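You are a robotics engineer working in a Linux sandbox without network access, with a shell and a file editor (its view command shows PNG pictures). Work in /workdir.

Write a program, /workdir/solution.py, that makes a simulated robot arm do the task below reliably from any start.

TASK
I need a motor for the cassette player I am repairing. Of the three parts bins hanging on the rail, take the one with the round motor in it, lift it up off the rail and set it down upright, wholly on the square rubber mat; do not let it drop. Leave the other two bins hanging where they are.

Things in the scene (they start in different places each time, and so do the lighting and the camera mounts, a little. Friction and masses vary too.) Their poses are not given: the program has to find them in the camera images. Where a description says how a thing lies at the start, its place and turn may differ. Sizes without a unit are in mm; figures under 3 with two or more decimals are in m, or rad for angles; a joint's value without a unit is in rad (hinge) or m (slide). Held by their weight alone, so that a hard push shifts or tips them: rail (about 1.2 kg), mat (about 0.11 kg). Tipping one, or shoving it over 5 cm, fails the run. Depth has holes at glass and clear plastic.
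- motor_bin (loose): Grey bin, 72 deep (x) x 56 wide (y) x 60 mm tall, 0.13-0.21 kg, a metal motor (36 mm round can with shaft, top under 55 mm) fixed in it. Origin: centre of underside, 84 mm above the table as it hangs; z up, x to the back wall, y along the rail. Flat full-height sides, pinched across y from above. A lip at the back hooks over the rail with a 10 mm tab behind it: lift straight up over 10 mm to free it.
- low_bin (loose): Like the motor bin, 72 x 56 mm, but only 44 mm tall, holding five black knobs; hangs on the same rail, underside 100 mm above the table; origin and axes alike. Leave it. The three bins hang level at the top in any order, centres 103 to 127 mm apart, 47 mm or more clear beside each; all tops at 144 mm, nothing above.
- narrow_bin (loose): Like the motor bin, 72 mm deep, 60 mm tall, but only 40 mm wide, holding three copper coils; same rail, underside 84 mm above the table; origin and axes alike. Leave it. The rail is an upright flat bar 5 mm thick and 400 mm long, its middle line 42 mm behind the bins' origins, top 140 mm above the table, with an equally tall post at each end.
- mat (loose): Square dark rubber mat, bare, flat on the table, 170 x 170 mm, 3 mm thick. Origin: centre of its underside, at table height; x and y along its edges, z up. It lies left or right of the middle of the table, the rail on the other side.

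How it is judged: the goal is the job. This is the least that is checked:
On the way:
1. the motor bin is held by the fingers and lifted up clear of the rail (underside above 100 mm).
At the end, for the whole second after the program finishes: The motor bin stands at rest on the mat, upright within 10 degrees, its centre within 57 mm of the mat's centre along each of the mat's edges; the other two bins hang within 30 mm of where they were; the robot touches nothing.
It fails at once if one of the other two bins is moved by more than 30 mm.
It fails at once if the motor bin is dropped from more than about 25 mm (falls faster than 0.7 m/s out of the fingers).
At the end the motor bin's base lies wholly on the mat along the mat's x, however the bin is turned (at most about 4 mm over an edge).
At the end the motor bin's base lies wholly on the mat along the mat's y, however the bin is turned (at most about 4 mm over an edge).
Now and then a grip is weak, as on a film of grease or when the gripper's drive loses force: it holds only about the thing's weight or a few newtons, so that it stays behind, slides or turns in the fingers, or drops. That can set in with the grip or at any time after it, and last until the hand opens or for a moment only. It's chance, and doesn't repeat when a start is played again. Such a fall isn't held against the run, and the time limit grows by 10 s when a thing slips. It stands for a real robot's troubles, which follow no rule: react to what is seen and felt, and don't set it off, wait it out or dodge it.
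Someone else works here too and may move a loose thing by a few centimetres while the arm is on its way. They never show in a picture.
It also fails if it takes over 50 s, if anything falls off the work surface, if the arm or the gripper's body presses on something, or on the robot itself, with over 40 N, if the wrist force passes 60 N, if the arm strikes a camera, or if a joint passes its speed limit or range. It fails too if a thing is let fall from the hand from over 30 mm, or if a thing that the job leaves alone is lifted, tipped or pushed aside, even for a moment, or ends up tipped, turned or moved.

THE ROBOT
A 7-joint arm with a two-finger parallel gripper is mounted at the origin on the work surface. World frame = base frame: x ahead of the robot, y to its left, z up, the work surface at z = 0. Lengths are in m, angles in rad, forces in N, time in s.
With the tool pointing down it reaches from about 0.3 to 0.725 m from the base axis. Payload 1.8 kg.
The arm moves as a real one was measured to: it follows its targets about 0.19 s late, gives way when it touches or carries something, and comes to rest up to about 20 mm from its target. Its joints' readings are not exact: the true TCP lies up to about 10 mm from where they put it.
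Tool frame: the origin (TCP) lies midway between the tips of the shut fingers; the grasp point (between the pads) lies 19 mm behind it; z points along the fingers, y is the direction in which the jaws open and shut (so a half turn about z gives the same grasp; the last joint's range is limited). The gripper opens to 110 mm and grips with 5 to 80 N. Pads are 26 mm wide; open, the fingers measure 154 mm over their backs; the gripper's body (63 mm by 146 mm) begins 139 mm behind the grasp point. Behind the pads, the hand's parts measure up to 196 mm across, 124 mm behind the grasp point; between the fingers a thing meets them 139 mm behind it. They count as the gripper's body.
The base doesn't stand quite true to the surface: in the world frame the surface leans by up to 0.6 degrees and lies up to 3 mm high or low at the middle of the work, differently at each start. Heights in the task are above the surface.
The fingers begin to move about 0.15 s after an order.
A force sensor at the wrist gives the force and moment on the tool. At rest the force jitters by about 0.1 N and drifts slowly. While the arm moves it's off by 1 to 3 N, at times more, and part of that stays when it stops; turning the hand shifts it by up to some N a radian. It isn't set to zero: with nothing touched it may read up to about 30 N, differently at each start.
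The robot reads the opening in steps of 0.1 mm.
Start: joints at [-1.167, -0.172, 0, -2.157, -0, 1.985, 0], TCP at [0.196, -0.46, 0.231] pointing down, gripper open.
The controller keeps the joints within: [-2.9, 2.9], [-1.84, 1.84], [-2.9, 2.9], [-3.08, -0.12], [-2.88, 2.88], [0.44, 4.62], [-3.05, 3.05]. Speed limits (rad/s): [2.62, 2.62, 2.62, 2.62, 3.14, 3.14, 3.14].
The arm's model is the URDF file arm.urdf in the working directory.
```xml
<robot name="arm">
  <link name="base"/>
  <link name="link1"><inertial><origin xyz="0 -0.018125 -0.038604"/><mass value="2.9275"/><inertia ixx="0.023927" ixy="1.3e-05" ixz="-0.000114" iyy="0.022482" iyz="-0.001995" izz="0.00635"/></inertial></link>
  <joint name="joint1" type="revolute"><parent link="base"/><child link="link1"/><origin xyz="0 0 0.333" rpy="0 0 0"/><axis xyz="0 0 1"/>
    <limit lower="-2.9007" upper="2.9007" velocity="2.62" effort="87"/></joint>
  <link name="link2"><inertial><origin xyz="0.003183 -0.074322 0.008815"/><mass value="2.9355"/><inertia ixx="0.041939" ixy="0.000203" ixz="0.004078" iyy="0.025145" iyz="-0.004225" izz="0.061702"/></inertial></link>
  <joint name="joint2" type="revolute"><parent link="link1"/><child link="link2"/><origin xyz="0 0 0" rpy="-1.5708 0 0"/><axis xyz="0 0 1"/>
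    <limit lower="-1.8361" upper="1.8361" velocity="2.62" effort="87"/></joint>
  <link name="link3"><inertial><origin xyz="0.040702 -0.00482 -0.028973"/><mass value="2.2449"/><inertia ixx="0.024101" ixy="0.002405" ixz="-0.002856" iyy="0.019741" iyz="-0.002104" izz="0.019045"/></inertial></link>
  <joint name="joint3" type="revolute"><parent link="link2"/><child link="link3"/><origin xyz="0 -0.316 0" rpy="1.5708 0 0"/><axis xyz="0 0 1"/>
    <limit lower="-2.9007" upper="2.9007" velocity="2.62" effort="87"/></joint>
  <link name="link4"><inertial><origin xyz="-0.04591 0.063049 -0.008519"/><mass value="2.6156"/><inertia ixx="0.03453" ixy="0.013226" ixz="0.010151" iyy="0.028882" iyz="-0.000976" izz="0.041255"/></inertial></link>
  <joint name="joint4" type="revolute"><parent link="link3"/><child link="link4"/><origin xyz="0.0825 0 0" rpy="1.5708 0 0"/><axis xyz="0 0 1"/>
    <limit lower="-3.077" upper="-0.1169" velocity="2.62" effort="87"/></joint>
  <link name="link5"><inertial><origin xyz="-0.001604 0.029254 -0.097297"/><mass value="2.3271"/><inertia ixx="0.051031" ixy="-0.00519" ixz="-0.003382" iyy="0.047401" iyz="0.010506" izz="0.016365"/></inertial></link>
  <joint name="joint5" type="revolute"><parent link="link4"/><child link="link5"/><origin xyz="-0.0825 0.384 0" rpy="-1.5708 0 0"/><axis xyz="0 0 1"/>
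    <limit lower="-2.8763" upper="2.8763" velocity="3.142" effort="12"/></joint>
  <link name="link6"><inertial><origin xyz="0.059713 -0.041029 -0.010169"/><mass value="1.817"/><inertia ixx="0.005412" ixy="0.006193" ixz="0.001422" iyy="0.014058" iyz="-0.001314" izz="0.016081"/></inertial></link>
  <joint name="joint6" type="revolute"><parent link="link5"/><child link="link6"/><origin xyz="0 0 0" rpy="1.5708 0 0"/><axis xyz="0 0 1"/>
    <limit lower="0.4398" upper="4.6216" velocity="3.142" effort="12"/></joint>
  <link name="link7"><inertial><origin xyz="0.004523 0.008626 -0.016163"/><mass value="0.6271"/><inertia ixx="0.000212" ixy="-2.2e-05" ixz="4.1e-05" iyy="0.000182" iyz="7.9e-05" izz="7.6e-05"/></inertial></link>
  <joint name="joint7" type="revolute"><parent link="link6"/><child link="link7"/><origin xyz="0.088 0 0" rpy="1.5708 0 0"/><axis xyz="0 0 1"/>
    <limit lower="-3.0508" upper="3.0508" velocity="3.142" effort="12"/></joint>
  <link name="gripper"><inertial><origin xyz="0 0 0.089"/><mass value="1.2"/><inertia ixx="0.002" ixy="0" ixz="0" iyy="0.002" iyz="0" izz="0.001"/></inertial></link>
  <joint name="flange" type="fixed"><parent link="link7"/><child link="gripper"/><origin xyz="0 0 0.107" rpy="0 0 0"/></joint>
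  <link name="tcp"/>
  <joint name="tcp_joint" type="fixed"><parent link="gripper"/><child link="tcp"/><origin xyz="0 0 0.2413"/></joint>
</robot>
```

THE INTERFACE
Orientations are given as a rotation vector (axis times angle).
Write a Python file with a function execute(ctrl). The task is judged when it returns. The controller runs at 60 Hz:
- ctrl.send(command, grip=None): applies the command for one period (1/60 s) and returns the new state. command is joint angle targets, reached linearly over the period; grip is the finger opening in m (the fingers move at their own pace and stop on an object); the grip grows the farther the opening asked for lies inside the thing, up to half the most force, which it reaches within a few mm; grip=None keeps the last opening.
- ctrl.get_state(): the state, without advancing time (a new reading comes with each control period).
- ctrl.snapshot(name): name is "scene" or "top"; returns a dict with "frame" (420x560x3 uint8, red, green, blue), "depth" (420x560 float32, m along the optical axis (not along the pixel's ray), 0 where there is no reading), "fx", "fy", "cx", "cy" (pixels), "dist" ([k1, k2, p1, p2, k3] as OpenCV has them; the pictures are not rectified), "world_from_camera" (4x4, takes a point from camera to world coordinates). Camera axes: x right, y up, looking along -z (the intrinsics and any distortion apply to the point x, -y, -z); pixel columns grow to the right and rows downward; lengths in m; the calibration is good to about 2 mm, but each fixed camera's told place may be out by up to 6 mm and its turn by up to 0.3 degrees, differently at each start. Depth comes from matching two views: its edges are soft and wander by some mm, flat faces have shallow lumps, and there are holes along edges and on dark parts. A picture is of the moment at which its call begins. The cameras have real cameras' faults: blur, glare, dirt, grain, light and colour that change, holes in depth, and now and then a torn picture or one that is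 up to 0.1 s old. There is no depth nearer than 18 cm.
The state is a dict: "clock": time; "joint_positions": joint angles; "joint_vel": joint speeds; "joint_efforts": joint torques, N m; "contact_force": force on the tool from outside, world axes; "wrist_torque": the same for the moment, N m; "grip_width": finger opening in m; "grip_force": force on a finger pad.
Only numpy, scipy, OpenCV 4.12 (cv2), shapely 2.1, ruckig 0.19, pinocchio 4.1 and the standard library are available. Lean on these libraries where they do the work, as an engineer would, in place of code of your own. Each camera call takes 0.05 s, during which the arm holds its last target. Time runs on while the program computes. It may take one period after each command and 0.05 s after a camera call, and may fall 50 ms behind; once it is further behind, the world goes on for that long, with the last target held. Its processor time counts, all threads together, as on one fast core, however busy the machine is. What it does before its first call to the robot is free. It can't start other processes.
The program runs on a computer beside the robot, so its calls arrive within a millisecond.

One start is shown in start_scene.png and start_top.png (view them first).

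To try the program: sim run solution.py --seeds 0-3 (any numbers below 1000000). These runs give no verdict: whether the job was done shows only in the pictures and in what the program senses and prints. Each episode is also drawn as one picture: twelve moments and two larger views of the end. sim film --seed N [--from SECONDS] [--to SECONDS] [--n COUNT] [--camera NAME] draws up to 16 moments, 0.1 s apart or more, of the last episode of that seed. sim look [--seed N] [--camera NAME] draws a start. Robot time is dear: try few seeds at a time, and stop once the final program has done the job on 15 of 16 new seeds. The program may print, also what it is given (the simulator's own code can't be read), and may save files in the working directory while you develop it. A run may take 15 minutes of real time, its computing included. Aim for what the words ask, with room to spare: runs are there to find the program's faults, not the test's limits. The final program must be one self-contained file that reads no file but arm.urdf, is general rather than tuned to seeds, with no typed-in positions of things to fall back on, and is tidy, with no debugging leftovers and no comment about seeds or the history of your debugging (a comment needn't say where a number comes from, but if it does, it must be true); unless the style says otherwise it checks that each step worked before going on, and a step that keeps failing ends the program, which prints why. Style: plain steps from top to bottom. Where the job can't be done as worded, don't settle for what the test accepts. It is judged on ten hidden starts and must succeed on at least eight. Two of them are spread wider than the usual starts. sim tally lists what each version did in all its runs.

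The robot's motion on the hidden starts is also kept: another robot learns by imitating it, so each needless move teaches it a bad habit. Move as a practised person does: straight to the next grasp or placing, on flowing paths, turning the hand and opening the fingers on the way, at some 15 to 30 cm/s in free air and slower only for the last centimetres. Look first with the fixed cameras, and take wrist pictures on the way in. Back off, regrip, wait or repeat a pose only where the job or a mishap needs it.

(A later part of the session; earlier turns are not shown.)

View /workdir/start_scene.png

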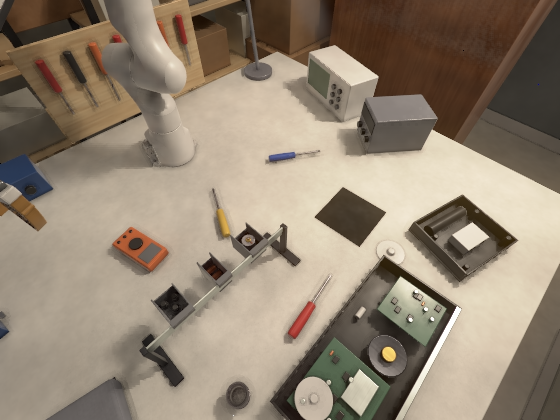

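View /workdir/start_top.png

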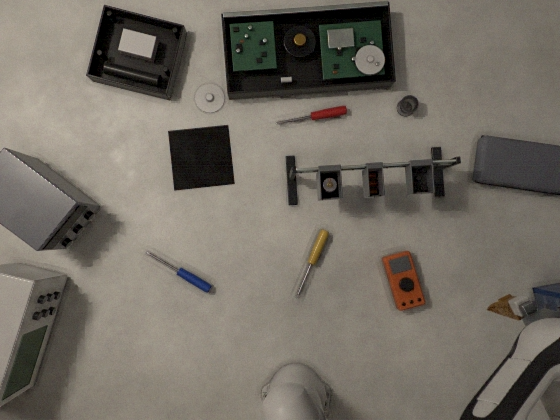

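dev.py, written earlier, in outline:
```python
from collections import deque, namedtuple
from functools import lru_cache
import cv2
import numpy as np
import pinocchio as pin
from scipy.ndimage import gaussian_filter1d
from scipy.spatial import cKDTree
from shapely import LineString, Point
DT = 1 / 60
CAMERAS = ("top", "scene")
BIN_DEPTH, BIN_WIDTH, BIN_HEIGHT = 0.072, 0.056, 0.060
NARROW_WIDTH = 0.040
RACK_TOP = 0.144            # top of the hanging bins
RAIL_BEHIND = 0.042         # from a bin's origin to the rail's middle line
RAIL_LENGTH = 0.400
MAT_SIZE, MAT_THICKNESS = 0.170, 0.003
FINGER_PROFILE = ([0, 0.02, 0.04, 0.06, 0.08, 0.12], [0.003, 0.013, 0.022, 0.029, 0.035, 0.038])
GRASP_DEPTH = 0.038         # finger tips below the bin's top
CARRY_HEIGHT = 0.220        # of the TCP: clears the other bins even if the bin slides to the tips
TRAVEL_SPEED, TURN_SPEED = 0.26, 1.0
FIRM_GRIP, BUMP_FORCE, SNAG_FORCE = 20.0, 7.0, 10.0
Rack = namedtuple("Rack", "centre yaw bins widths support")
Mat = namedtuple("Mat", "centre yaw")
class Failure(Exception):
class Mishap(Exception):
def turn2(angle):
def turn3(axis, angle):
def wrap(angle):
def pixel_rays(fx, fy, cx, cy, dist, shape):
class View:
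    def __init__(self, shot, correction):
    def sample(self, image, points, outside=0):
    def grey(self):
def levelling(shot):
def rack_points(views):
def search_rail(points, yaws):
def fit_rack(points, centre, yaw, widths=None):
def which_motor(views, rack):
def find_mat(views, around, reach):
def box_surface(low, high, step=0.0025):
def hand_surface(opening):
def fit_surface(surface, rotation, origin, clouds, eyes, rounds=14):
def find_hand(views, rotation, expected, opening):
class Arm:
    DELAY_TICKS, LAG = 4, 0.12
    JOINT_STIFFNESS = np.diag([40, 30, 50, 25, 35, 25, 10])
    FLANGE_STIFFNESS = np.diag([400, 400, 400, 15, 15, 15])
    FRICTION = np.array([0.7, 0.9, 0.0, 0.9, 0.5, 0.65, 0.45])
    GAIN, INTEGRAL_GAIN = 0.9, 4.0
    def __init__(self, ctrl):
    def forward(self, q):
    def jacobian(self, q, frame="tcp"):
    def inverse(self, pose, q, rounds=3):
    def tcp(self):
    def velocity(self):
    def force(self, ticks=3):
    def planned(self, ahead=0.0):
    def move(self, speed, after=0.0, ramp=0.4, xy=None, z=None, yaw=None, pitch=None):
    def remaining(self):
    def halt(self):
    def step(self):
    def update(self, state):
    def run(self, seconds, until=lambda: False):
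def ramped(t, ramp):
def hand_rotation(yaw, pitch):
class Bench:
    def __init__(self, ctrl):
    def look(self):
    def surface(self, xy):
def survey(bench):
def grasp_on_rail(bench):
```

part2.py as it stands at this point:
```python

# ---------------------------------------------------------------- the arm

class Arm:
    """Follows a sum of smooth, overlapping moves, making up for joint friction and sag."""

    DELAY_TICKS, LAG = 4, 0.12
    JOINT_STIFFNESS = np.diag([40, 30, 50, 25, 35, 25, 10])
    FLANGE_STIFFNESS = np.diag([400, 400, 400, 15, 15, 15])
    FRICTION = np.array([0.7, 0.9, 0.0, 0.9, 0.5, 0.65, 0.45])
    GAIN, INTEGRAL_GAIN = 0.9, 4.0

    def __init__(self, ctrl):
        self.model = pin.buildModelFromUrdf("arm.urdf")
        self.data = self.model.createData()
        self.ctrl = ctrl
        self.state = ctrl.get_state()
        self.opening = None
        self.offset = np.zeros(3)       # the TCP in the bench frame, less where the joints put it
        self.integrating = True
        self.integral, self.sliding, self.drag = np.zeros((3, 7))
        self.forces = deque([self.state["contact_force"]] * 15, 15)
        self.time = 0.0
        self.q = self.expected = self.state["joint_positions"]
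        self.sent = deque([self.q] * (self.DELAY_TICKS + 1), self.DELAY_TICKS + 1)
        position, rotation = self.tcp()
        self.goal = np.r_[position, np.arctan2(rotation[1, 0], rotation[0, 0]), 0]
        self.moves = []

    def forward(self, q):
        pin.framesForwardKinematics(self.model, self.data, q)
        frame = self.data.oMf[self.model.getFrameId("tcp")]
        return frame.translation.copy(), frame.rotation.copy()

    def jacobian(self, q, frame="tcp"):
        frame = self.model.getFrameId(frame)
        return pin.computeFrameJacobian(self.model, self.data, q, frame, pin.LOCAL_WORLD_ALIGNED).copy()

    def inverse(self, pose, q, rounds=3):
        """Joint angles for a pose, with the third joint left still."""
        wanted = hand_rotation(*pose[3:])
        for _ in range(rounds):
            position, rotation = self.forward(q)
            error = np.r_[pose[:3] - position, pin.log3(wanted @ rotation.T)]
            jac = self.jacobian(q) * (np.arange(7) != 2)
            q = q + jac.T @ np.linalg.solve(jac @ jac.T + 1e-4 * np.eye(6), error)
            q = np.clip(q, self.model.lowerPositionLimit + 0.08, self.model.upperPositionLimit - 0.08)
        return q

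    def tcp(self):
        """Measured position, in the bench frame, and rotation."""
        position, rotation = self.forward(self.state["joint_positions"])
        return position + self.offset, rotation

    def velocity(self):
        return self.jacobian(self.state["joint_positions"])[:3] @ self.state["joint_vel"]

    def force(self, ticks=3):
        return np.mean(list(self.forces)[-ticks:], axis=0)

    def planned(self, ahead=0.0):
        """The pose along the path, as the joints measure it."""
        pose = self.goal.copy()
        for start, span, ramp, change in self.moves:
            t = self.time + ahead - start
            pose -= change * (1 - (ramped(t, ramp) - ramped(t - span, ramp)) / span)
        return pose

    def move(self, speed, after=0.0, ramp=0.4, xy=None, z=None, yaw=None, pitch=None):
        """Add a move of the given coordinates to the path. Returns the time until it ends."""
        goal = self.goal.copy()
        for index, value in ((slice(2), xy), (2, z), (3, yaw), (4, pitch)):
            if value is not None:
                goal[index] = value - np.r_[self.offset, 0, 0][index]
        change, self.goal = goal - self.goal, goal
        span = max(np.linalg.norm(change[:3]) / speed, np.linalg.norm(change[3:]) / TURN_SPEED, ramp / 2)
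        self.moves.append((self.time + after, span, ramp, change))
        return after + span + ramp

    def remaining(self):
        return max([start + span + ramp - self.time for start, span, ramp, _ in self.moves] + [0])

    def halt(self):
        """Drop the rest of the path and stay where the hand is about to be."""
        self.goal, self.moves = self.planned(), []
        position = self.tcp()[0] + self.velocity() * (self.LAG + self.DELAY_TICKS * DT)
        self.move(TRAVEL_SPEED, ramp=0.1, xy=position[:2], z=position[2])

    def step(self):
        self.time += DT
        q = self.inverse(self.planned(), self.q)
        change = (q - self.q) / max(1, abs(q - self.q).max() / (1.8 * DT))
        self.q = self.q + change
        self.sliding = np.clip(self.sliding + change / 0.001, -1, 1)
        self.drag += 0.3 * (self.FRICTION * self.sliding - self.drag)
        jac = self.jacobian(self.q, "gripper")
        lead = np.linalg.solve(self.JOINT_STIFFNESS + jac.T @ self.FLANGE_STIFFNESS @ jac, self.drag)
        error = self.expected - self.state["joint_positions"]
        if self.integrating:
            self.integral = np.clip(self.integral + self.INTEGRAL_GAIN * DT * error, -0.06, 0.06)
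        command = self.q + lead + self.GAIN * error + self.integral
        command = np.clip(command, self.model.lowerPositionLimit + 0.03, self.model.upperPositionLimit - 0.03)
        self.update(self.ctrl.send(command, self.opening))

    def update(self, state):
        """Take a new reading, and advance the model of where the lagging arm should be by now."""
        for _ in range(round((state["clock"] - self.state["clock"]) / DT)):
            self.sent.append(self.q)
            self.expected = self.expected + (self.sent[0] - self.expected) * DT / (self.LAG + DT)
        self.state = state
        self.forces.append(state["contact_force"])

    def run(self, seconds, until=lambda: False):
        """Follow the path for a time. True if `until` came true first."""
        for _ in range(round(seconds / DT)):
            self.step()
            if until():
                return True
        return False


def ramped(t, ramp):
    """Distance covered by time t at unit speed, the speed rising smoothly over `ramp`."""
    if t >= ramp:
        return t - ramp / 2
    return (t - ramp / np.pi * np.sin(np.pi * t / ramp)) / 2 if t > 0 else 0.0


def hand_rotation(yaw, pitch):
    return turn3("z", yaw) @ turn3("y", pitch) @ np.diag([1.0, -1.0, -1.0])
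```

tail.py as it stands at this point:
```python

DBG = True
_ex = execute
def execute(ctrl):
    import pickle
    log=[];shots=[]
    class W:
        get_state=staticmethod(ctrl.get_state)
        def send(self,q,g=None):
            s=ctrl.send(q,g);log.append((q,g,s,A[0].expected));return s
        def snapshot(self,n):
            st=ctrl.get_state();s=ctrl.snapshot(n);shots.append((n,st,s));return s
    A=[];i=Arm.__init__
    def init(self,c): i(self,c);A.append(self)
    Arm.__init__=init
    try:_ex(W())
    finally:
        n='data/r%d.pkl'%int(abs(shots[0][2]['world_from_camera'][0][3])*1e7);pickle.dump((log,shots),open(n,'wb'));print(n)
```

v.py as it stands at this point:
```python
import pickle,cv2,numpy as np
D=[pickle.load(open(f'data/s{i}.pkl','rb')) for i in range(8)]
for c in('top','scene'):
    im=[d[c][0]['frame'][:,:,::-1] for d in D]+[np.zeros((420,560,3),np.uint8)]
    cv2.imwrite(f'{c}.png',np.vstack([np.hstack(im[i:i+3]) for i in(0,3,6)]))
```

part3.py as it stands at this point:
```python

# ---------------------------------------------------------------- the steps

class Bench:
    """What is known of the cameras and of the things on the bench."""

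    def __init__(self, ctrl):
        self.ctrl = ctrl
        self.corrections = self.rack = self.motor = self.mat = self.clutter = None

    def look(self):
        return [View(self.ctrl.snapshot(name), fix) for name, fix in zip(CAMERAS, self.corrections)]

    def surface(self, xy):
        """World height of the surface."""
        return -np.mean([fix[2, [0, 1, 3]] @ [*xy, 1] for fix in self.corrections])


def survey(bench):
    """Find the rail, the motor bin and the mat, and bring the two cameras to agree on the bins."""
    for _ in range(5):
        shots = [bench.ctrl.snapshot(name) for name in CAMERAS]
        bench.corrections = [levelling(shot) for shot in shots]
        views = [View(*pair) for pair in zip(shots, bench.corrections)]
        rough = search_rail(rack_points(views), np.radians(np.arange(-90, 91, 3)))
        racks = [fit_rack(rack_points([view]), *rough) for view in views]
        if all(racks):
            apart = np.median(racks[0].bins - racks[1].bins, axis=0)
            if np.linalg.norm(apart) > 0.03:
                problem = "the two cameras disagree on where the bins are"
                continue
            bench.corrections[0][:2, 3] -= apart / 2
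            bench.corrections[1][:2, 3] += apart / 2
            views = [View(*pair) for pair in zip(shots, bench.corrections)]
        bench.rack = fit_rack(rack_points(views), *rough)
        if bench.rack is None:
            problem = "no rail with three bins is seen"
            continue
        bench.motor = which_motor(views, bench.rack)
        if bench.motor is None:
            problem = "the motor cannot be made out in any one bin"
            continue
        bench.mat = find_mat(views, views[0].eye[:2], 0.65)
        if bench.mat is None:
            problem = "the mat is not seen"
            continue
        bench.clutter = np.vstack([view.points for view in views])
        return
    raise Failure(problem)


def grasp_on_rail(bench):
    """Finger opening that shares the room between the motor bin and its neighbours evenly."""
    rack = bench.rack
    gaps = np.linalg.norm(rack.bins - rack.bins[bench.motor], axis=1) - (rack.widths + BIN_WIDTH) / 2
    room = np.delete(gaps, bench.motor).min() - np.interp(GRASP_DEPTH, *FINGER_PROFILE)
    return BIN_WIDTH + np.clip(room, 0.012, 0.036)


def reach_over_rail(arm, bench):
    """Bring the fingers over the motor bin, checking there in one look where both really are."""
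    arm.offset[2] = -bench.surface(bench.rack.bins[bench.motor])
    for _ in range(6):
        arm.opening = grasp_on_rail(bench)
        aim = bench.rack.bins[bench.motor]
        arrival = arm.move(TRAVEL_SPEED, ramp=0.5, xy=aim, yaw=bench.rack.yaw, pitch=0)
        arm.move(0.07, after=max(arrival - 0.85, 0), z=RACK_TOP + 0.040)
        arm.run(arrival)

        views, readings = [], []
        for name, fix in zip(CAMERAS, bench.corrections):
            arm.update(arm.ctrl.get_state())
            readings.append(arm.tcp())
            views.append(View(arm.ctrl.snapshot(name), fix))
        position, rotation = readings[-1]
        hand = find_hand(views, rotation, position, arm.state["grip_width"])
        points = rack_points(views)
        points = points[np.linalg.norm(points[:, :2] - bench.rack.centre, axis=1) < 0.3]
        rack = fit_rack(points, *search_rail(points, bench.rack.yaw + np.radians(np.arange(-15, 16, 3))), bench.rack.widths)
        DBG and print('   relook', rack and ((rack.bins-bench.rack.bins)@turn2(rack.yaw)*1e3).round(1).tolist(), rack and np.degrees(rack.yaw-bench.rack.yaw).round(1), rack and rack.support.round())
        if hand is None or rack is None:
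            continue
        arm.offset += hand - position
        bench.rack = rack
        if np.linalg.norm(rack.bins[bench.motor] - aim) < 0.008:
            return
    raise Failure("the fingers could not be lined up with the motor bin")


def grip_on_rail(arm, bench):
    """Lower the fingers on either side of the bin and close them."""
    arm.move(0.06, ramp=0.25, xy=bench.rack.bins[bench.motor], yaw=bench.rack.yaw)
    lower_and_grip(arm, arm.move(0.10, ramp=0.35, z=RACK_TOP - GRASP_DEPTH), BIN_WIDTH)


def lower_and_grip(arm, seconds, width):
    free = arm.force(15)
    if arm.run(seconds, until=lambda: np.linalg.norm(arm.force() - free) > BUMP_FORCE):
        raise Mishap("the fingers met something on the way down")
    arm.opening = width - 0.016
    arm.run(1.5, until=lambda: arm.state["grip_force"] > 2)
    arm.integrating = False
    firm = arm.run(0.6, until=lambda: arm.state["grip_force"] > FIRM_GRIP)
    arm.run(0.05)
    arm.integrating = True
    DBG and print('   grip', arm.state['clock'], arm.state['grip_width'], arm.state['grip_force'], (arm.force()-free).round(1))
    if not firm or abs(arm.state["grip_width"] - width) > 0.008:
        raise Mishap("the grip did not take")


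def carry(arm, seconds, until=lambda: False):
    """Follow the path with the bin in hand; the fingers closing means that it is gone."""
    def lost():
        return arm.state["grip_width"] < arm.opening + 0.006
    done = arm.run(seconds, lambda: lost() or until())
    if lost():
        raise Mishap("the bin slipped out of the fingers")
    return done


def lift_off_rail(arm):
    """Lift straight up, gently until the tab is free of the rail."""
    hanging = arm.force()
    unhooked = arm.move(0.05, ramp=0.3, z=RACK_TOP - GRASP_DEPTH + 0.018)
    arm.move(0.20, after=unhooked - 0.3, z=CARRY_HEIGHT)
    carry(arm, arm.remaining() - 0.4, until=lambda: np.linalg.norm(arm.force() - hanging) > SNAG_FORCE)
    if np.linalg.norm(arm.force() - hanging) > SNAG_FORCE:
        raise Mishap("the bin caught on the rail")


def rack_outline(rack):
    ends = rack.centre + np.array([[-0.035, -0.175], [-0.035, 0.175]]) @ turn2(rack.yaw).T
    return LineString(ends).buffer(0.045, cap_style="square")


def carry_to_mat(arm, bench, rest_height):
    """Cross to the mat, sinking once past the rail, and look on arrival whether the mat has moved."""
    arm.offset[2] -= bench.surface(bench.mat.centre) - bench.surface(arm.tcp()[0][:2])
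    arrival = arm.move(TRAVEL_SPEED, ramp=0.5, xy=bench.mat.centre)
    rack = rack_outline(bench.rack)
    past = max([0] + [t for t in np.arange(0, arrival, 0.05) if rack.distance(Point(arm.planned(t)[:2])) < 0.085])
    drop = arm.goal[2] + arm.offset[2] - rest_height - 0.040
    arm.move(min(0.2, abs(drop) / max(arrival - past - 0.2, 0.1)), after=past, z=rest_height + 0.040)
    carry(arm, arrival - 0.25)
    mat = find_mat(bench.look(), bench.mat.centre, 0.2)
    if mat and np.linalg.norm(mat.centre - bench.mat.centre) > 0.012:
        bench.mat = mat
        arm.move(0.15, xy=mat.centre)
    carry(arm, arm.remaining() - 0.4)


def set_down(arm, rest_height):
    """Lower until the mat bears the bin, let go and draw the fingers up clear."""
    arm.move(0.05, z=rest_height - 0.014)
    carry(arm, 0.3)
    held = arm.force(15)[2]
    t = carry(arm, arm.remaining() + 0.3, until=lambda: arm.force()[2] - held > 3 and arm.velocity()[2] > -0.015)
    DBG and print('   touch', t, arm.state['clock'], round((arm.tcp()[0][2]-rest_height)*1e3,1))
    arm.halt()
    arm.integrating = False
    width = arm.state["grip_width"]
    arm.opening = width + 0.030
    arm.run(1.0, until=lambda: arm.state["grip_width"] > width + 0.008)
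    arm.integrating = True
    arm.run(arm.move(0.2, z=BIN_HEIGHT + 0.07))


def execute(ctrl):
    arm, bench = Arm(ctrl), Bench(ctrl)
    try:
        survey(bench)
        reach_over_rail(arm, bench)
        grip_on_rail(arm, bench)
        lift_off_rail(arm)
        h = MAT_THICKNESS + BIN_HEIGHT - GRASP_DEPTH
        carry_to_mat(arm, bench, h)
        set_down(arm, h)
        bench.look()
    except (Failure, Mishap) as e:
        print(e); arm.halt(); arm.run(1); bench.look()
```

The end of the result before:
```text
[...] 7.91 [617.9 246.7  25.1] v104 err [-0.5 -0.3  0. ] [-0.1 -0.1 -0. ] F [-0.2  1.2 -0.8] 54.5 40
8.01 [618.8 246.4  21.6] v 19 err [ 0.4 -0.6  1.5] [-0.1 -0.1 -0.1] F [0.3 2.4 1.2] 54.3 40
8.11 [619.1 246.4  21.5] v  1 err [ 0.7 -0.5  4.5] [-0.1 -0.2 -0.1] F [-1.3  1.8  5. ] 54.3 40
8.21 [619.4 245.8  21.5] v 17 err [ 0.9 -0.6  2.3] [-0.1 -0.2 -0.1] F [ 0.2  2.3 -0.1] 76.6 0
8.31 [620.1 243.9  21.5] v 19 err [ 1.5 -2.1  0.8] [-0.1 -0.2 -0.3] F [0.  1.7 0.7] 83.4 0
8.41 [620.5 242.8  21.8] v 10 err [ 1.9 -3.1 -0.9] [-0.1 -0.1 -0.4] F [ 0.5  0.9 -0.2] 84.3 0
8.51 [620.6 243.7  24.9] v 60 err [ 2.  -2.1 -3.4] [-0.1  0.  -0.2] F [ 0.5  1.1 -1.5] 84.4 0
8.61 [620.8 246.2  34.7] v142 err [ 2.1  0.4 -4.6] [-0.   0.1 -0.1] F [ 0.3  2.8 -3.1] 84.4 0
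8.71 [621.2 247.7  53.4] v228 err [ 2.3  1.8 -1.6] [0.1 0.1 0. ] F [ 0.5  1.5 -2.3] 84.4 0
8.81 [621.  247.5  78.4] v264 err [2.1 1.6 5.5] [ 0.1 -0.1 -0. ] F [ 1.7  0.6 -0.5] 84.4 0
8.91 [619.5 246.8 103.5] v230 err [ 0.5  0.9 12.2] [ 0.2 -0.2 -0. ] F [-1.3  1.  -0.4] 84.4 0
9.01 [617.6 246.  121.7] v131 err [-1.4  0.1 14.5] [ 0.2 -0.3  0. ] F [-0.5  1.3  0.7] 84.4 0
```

```bash
cd /workdir; python3 - <<'E'
s=open('part2.py').read()
s=s.replace('''    FRICTION =''','''    JOINT_DAMPING = np.diag([5, 6, 5, 5.5, 3, 2, 1])
    FLANGE_DAMPING = np.diag([37, 37, 37, 2, 2, 2])
    FRICTION =''').replace("GAIN, INTEGRAL_GAIN = 0.9, 4.0","GAIN, RATE_GAIN, INTEGRAL_GAIN = 0.8, 0.1, 2.5")
s=s.replace('''        self.q = self.expected = self.state["joint_positions"]
        self.sent = deque([self.q] * (self.DELAY_TICKS + 1), self.DELAY_TICKS + 1)
''','''        self.q = self.state["joint_positions"]
        self.eased = deque([self.q] * (self.DELAY_TICKS + 2), self.DELAY_TICKS + 2)
''')
a=s.index("    def step(");b=s.index("    def run(")
s=s[:a]+'''    def step(self):
        self.time += DT
        change = self.inverse(self.planned(), self.q) - self.q
        self.q = self.q + change / max(1, abs(change).max() / (1.8 * DT))

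        # Lead the path by what it takes to overcome inertia, damping and friction.
        speed = (self.q - self.eased[-1]) / self.LAG
        acceleration = (speed - (self.eased[-1] - self.eased[-2]) / DT) / DT
        self.sliding = np.clip(self.sliding + speed * DT / 0.0004, -1, 1)
        self.drag += 0.5 * (self.FRICTION * self.sliding - self.drag)
        jac = self.jacobian(self.eased[-1], "gripper")
        damping = self.JOINT_DAMPING + jac.T @ self.FLANGE_DAMPING @ jac
        torque = pin.crba(self.model, self.data, self.eased[-1]) @ acceleration + damping @ speed + self.drag
        lead = np.linalg.solve(self.JOINT_STIFFNESS + jac.T @ self.FLANGE_STIFFNESS @ jac, torque)

        error = self.eased[1] - self.state["joint_positions"]
        error_rate = (self.eased[2] - self.eased[0]) / (2 * DT) - self.state["joint_vel"]
        if self.integrating:
            self.integral = np.clip(self.integral + self.INTEGRAL_GAIN * DT * error, -0.06, 0.06)
        command = self.eased[-1] + speed * DT + lead + self.GAIN * error + self.RATE_GAIN * error_rate + self.integral
        command = np.clip(command, self.model.lowerPositionLimit + 0.03, self.model.upperPositionLimit - 0.03)
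        self.update(self.ctrl.send(command, self.opening))

    def update(self, state):
        """Take a new reading, and advance the eased path that the lagging arm is held to."""
        for _ in range(round((state["clock"] - self.state["clock"]) / DT)):
            self.eased.append(self.eased[-1] + (self.q - self.eased[-1]) * DT / self.LAG)
        self.state = state
        self.forces.append(state["contact_force"])

'''+s[b:]
open('part2.py','w').write(s)
E
sed -i 's/A\[0\].expected/A[0].eased[1]/' tail.py; cat part1.py part2.py part3.py tail.py > dev.py
cat > plant.py <<'E'
from dev import *
import pickle
np.set_printoptions(precision=1,suppress=True,linewidth=170)
M=pin.buildModelFromUrdf('arm.urdf');D=M.createData();G=M.getFrameId('gripper')
class P:
    def __init__(s,arma=.1,d=4.,fs=1.):
        s.q=np.array([-1.167,-.1676,0,-2.157,0,1.985,0]);s.v=np.zeros(7);s.t=0;s.u=[s.q]*9;s.a=arma;s.d=d;s.f=fs*np.array([.8,1.05,.9,1,.7,.73,.53]);s.l=np.zeros(7)
    def get_state(s):return dict(clock=s.t,joint_positions=s.q.copy(),joint_vel=s.v.copy(),contact_force=np.zeros(3))
    def send(s,u,g=None):
        s.u.append(u);J=pin.computeFrameJacobian(M,D,s.q,G,pin.LOCAL_WORLD_ALIGNED).copy();m=pin.crba(M,D,s.q)+s.a*np.eye(7)
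        K=Arm.JOINT_STIFFNESS+J.T@Arm.FLANGE_STIFFNESS@J;B=Arm.JOINT_DAMPING+J.T@Arm.FLANGE_DAMPING@J;h=DT/4;W=np.linalg.inv(m+h*B)
        for k in range(4):
            x=len(s.u)-2+(k+1)/4-s.d;i=int(x);uu=s.u[i]+(x-i)*(s.u[i+1]-s.u[i])
            v=W@(m@s.v+h*(K@(uu-s.q)-2.7*J[2])+s.l)
            for _ in range(3):
              for j in range(7):
                n=min(max(s.l[j]-v[j]/W[j,j],-h*s.f[j]),h*s.f[j]);v+=W[:,j]*(n-s.l[j]);s.l[j]=n
            s.v=v;s.q=s.q+h*v
        s.t+=DT;return s.get_state()
log,_=pickle.load(open('data/r3999789.pkl','rb'))
for arma in(.05,.15,.3,.6):
  for d in(3.5,4,4.5):
    p=P(arma,d);A=Arm(p);e=[]
    for q,g,s,_ in log:
        if s['clock']>7.8:break
        while p.t<s['clock']-1.5*DT:p.send(p.u[-1])
        p.send(q);e.append(A.forward(p.q+p.v*(s['clock']-p.t))[0]-A.forward(s['joint_positions'])[0])
    print(arma,d,np.std(e,0)*1e4)
for g in((.9,0,4),(.4,0,1.5),(.5,.05,2),(.8,.1,2.5),(.8,.15,2.5),(1.2,.15,3.5),(.6,.1,2),(1,.22,3)):
    Arm.GAIN,Arm.RATE_GAIN,Arm.INTEGRAL_GAIN=g;o=[]
    for kw in(dict(),dict(arma=.3,d=5,fs=1.3),dict(d=3.3,fs=.7)):
        p=P(**kw);A=Arm(p);e=[]
        f=lambda:e.append(A.tcp()[0]-A.forward(A.eased[1])[0])
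        A.run(A.move(.26,xy=np.array([.55,0]),yaw=.2),f);A.run(A.move(.1,z=.1)+.3,f);A.run(A.move(.2,z=.22)+1,f);o.append(np.r_[np.abs(e).max(0),np.std(e,0)]*1e3)
    print(g,*o)
E
OMP_NUM_THREADS=1 python3 plant.py
```

```text
0.05 3.5 [10.6 19.3 22.6]
0.05 4 [12.7 12.5 19. ]
0.05 4.5 [16.3  9.2 17.7]
0.15 3.5 [12.6 19.2 22.1]
0.15 4 [15.5 12.8 19. ]
0.15 4.5 [19.4 10.2 18.3]
0.3 3.5 [20.3 20.  22.4]
0.3 4 [23.4 14.5 20. ]
0.3 4.5 [27.2 13.1 20. ]
0.6 3.5 [35.6 23.8 25.2]
0.6 4 [38.7 20.3 23.9]
0.6 4.5 [42.2 20.2 24.7]
(0.9, 0, 4) [1.9 1.2 4.1 0.6 0.4 1.2] [7.  3.9 7.3 2.  1.2 2.6] [5.2 3.1 4.2 1.4 0.9 1.2]
(0.4, 0, 1.5) [1.4 1.5 4.9 0.6 0.5 1.2] [4.9 3.6 7.8 2.1 1.  2.2] [3.3 3.6 5.1 1.  1.3 1.6]
(0.5, 0.05, 2) [1.1 1.4 4.  0.5 0.5 1. ] [4.1 3.1 6.9 1.7 0.9 1.8] [2.6 2.9 4.2 0.9 1.2 1.4]
(0.8, 0.1, 2.5) [1.  1.2 3.3 0.4 0.4 0.8] [3.5 2.8 5.8 1.4 0.7 1.4] [2.2 2.4 3.3 0.7 0.9 1.1]
(0.8, 0.15, 2.5) [2.9 1.1 2.9 0.8 0.4 0.8] [3.4 2.5 5.1 1.3 0.7 1.3] [2.3 2.5 3.  0.9 1.  1.1]
(1.2, 0.15, 3.5) [4.1 1.  2.7 1.  0.3 0.7] [3.1 2.7 4.6 1.2 0.6 1.2] [3.2 2.1 2.7 1.  0.7 0.9]
(0.6, 0.1, 2) [1.  1.3 3.5 0.4 0.4 0.9] [3.8 2.7 6.  1.5 0.8 1.5] [2.4 2.8 3.5 0.8 1.1 1.3]
(1, 0.22, 3) [243.4 245.8 258.   77.4  36.3  50.4] [270.   14.3 367.   62.9   2.2  45.1] [233.4 302.1 256.7  68.   42.3  45.3]
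```

```bash
cd /workdir; sed -i 's/= 0.8, 0.1, 2.5/= 0.6, 0.05, 2.0/' part2.py; sed -i 's/carry(arm, arrival - 0.25)/carry(arm, max(arrival - 0.15, arm.remaining() - 0.45))/' part3.py; cat part1.py part2.py part3.py tail.py > dev.py
cat > t3.py <<'E'
from dev import *
import dev,pickle;dev.DBG=False
im=np.zeros((500,1800,3),np.uint8);cr=[]
for x in range(-60,61,10):
    for o in(300,900,1500):cv2.line(im,(o+x*5,0),(o+x*5,500),(60,60,60) if x else (130,130,130))
for z in range(0,500,50):cv2.line(im,(0,z),(1800,z),(60,60,60))
for i in range(8):
  d=pickle.load(open(f'data/s{i}.pkl','rb'))
  for c in CAMERAS:
    v=View(d[c][0],levelling(d[c][0]));V=[View(d[k][0],levelling(d[k][0])) for k in CAMERAS];P=rack_points(V)
    r=fit_rack(rack_points([v]),*search_rail(P,np.radians(np.arange(-90,91,3))));m=which_motor(V,r)
    L=(v.points-[*r.bins[m],.084])@turn3('z',r.yaw);L=L[(abs(L[:,0])<.06)&(abs(L[:,1])<.04)&(abs(L[:,2]-.03)<.04)]*5000
    col=(0,255,255) if c=='scene' else (255,150,0)
    for l in L:
        if abs(l[1])<60:cv2.circle(im,(int(300+l[0]),int(400-l[2])),1,col,-1)
        if abs(l[1])>120:cv2.circle(im,(int(900+l[0]),int(400-l[2])),1,col,-1)
        if l[2]>200:cv2.circle(im,(int(1500+l[0]),int(250-l[1])),1,col,-1)
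cv2.imwrite('a.png',im)
E
python3 t3.py; sim run dev.py --seeds 3-8 | grep -v -e cue -e drawn
```

View /workdir/a.png

```text
seed 3: ran (10.56 s, 0.12 s of it while the program computed)
  peaks (forces smoothed over 0.04 s; joint_speed as a share of its limit): {'wrist_N': 10.49, 'joint_speed': 0.2}; upsets: ['mat was moved 25 mm at 5.6 s']
  printed:
       mat 1.36 Mat(centre=array([0.56457918, 0.11660974]), yaw=np.float64(-0.29670597283903605))
       hand [-4.   3.2  0.4] 0.92 [7, 1890]
       relook [[0.4, 0.0], [0.1, 0.0], [-0.1, -1.0]] 0.1 [522. 469. 885.]
       grip 3.6917 0.054450000000000005 39.87731855644142 [-1.4  0.2  2. ]
       mat 0.99 Mat(centre=array([0.54796381, 0.14093029]), yaw=np.float64(-0.29670597283903605))
       touch True 8.0583 1.2
    data/r4017625.pkl
seed 4: ran (12.61 s, 0.09 s of it while the program computed)
  peaks (forces smoothed over 0.04 s; joint_speed as a share of its limit): {'wrist_N': 6.92, 'joint_speed': 0.25}
  printed:
       mat 1.39 Mat(centre=array([ 0.63446151, -0.29250686]), yaw=np.float64(-0.22689280275926285))
       hand [-9.1  2.8 -1. ] 0.85 [181, 1525]
       relook [[-0.7, 0.3], [-0.2, 0.3], [0.4, -0.7]] -0.3 [978. 806. 592.]
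       grip 5.4417 0.05423 39.974401803317505 [-1.8  0.1  2.3]
       mat 1.06 Mat(centre=array([ 0.63446151, -0.29250686]), yaw=np.float64(-0.22689280275926285))
       touch True 10.0917 1.9
    data/r3980730.pkl
seed 5: ran (10.81 s, 0.12 s of it while the program computed)
  peaks (forces smoothed over 0.04 s; joint_speed as a share of its limit): {'wrist_N': 10.57, 'joint_speed': 0.19}
  printed:
       mat 1.33 Mat(centre=array([0.53142213, 0.19064935]), yaw=np.float64(-0.3665191429188092))
       hand [-3.9  4.4  0.3] 0.92 [17, 2510]
       relook [[-0.0, 0.9], [0.1, -0.1], [0.2, 0.9]] -0.1 [ 409. 1143.  926.]
       grip 3.625 0.05434 39.912040466028316 [-2.3  0.6  2.2]
       mat 1.12 Mat(centre=array([0.52977364, 0.18635488]), yaw=np.float64(-0.3665191429188092))
       touch True 8.2917 0.2
    data/r3998632.pkl
seed 6: ran (13.32 s, 0.12 s of it while the program computed)
  peaks (forces smoothed over 0.04 s; joint_speed as a share of its limit): {'wrist_N': 7.27, 'joint_speed': 0.31}
  printed:
       mat 1.36 Mat(centre=array([ 0.51516356, -0.26387002]), yaw=np.float64(-0.15707963267948966))
       hand [-4.2  0.8 -0.2] 0.86 [315, 527]
       relook [[0.0, -0.3], [-0.0, -2.3], [-0.0, -2.3]] 0.0 [ 908. 1020.  918.]
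       grip 5.825 0.05434 39.91458405618687 [-1.8 -0.8  1.5]
       mat 0.87 Mat(centre=array([ 0.51588315, -0.25932666]), yaw=np.float64(-0.15707963267948966))
       touch True 10.7917 -1.4
    data/r4356232.pkl
seed 7: ran (10.32 s, 0.09 s of it while the program computed)
  peaks (forces smoothed over 0.04 s; joint_speed as a share of its limit): {'wrist_N': 8.9, 'joint_speed': 0.24}
  printed:
       mat 1.4 Mat(centre=array([0.58400548, 0.24029339]), yaw=np.float64(0.2617993877991494))
       hand [-4.8  4.1 -0.2] 0.94 [105, 2415]
       relook [[0.1, 1.2], [-0.3, 1.2], [-0.6, -0.8]] 0.2 [723. 536. 334.]
       grip 3.625 0.05423 39.97858012047471 [-2.2 -0.1  2.3]
       mat 1.1 Mat(centre=array([0.58400548, 0.24029339]), yaw=np.float64(0.2617993877991494))
       touch True 7.825 2.2
    data/r3807296.pkl
seed 8: ran (13.17 s, 0.07 s of it while the program computed)
  peaks (forces smoothed over 0.04 s; joint_speed as a share of its limit): {'wrist_N': 6.91, 'joint_speed': 0.32}; upsets: ['mat was moved 16 mm at 8.9 s']
  printed:
       mat 1.35 Mat(centre=array([ 0.6406901 , -0.25426474]), yaw=np.float64(0.12217304763960307))
       hand [-4.2 -0.6 -1. ] 0.78 [106, 1195]
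       relook [[-0.1, -0.1], [-0.5, -0.1], [-0.9, -1.1]] 0.2 [946. 625. 466.]
       grip 5.4917 0.05423 39.98925998080608 [-3.4  0.4  3. ]
       mat 0.93 Mat(centre=array([ 0.64870032, -0.24401211]), yaw=np.float64(0.12217304763960307))
       touch True 10.6583 1.2
    data/r4259453.pkl
6 run
```

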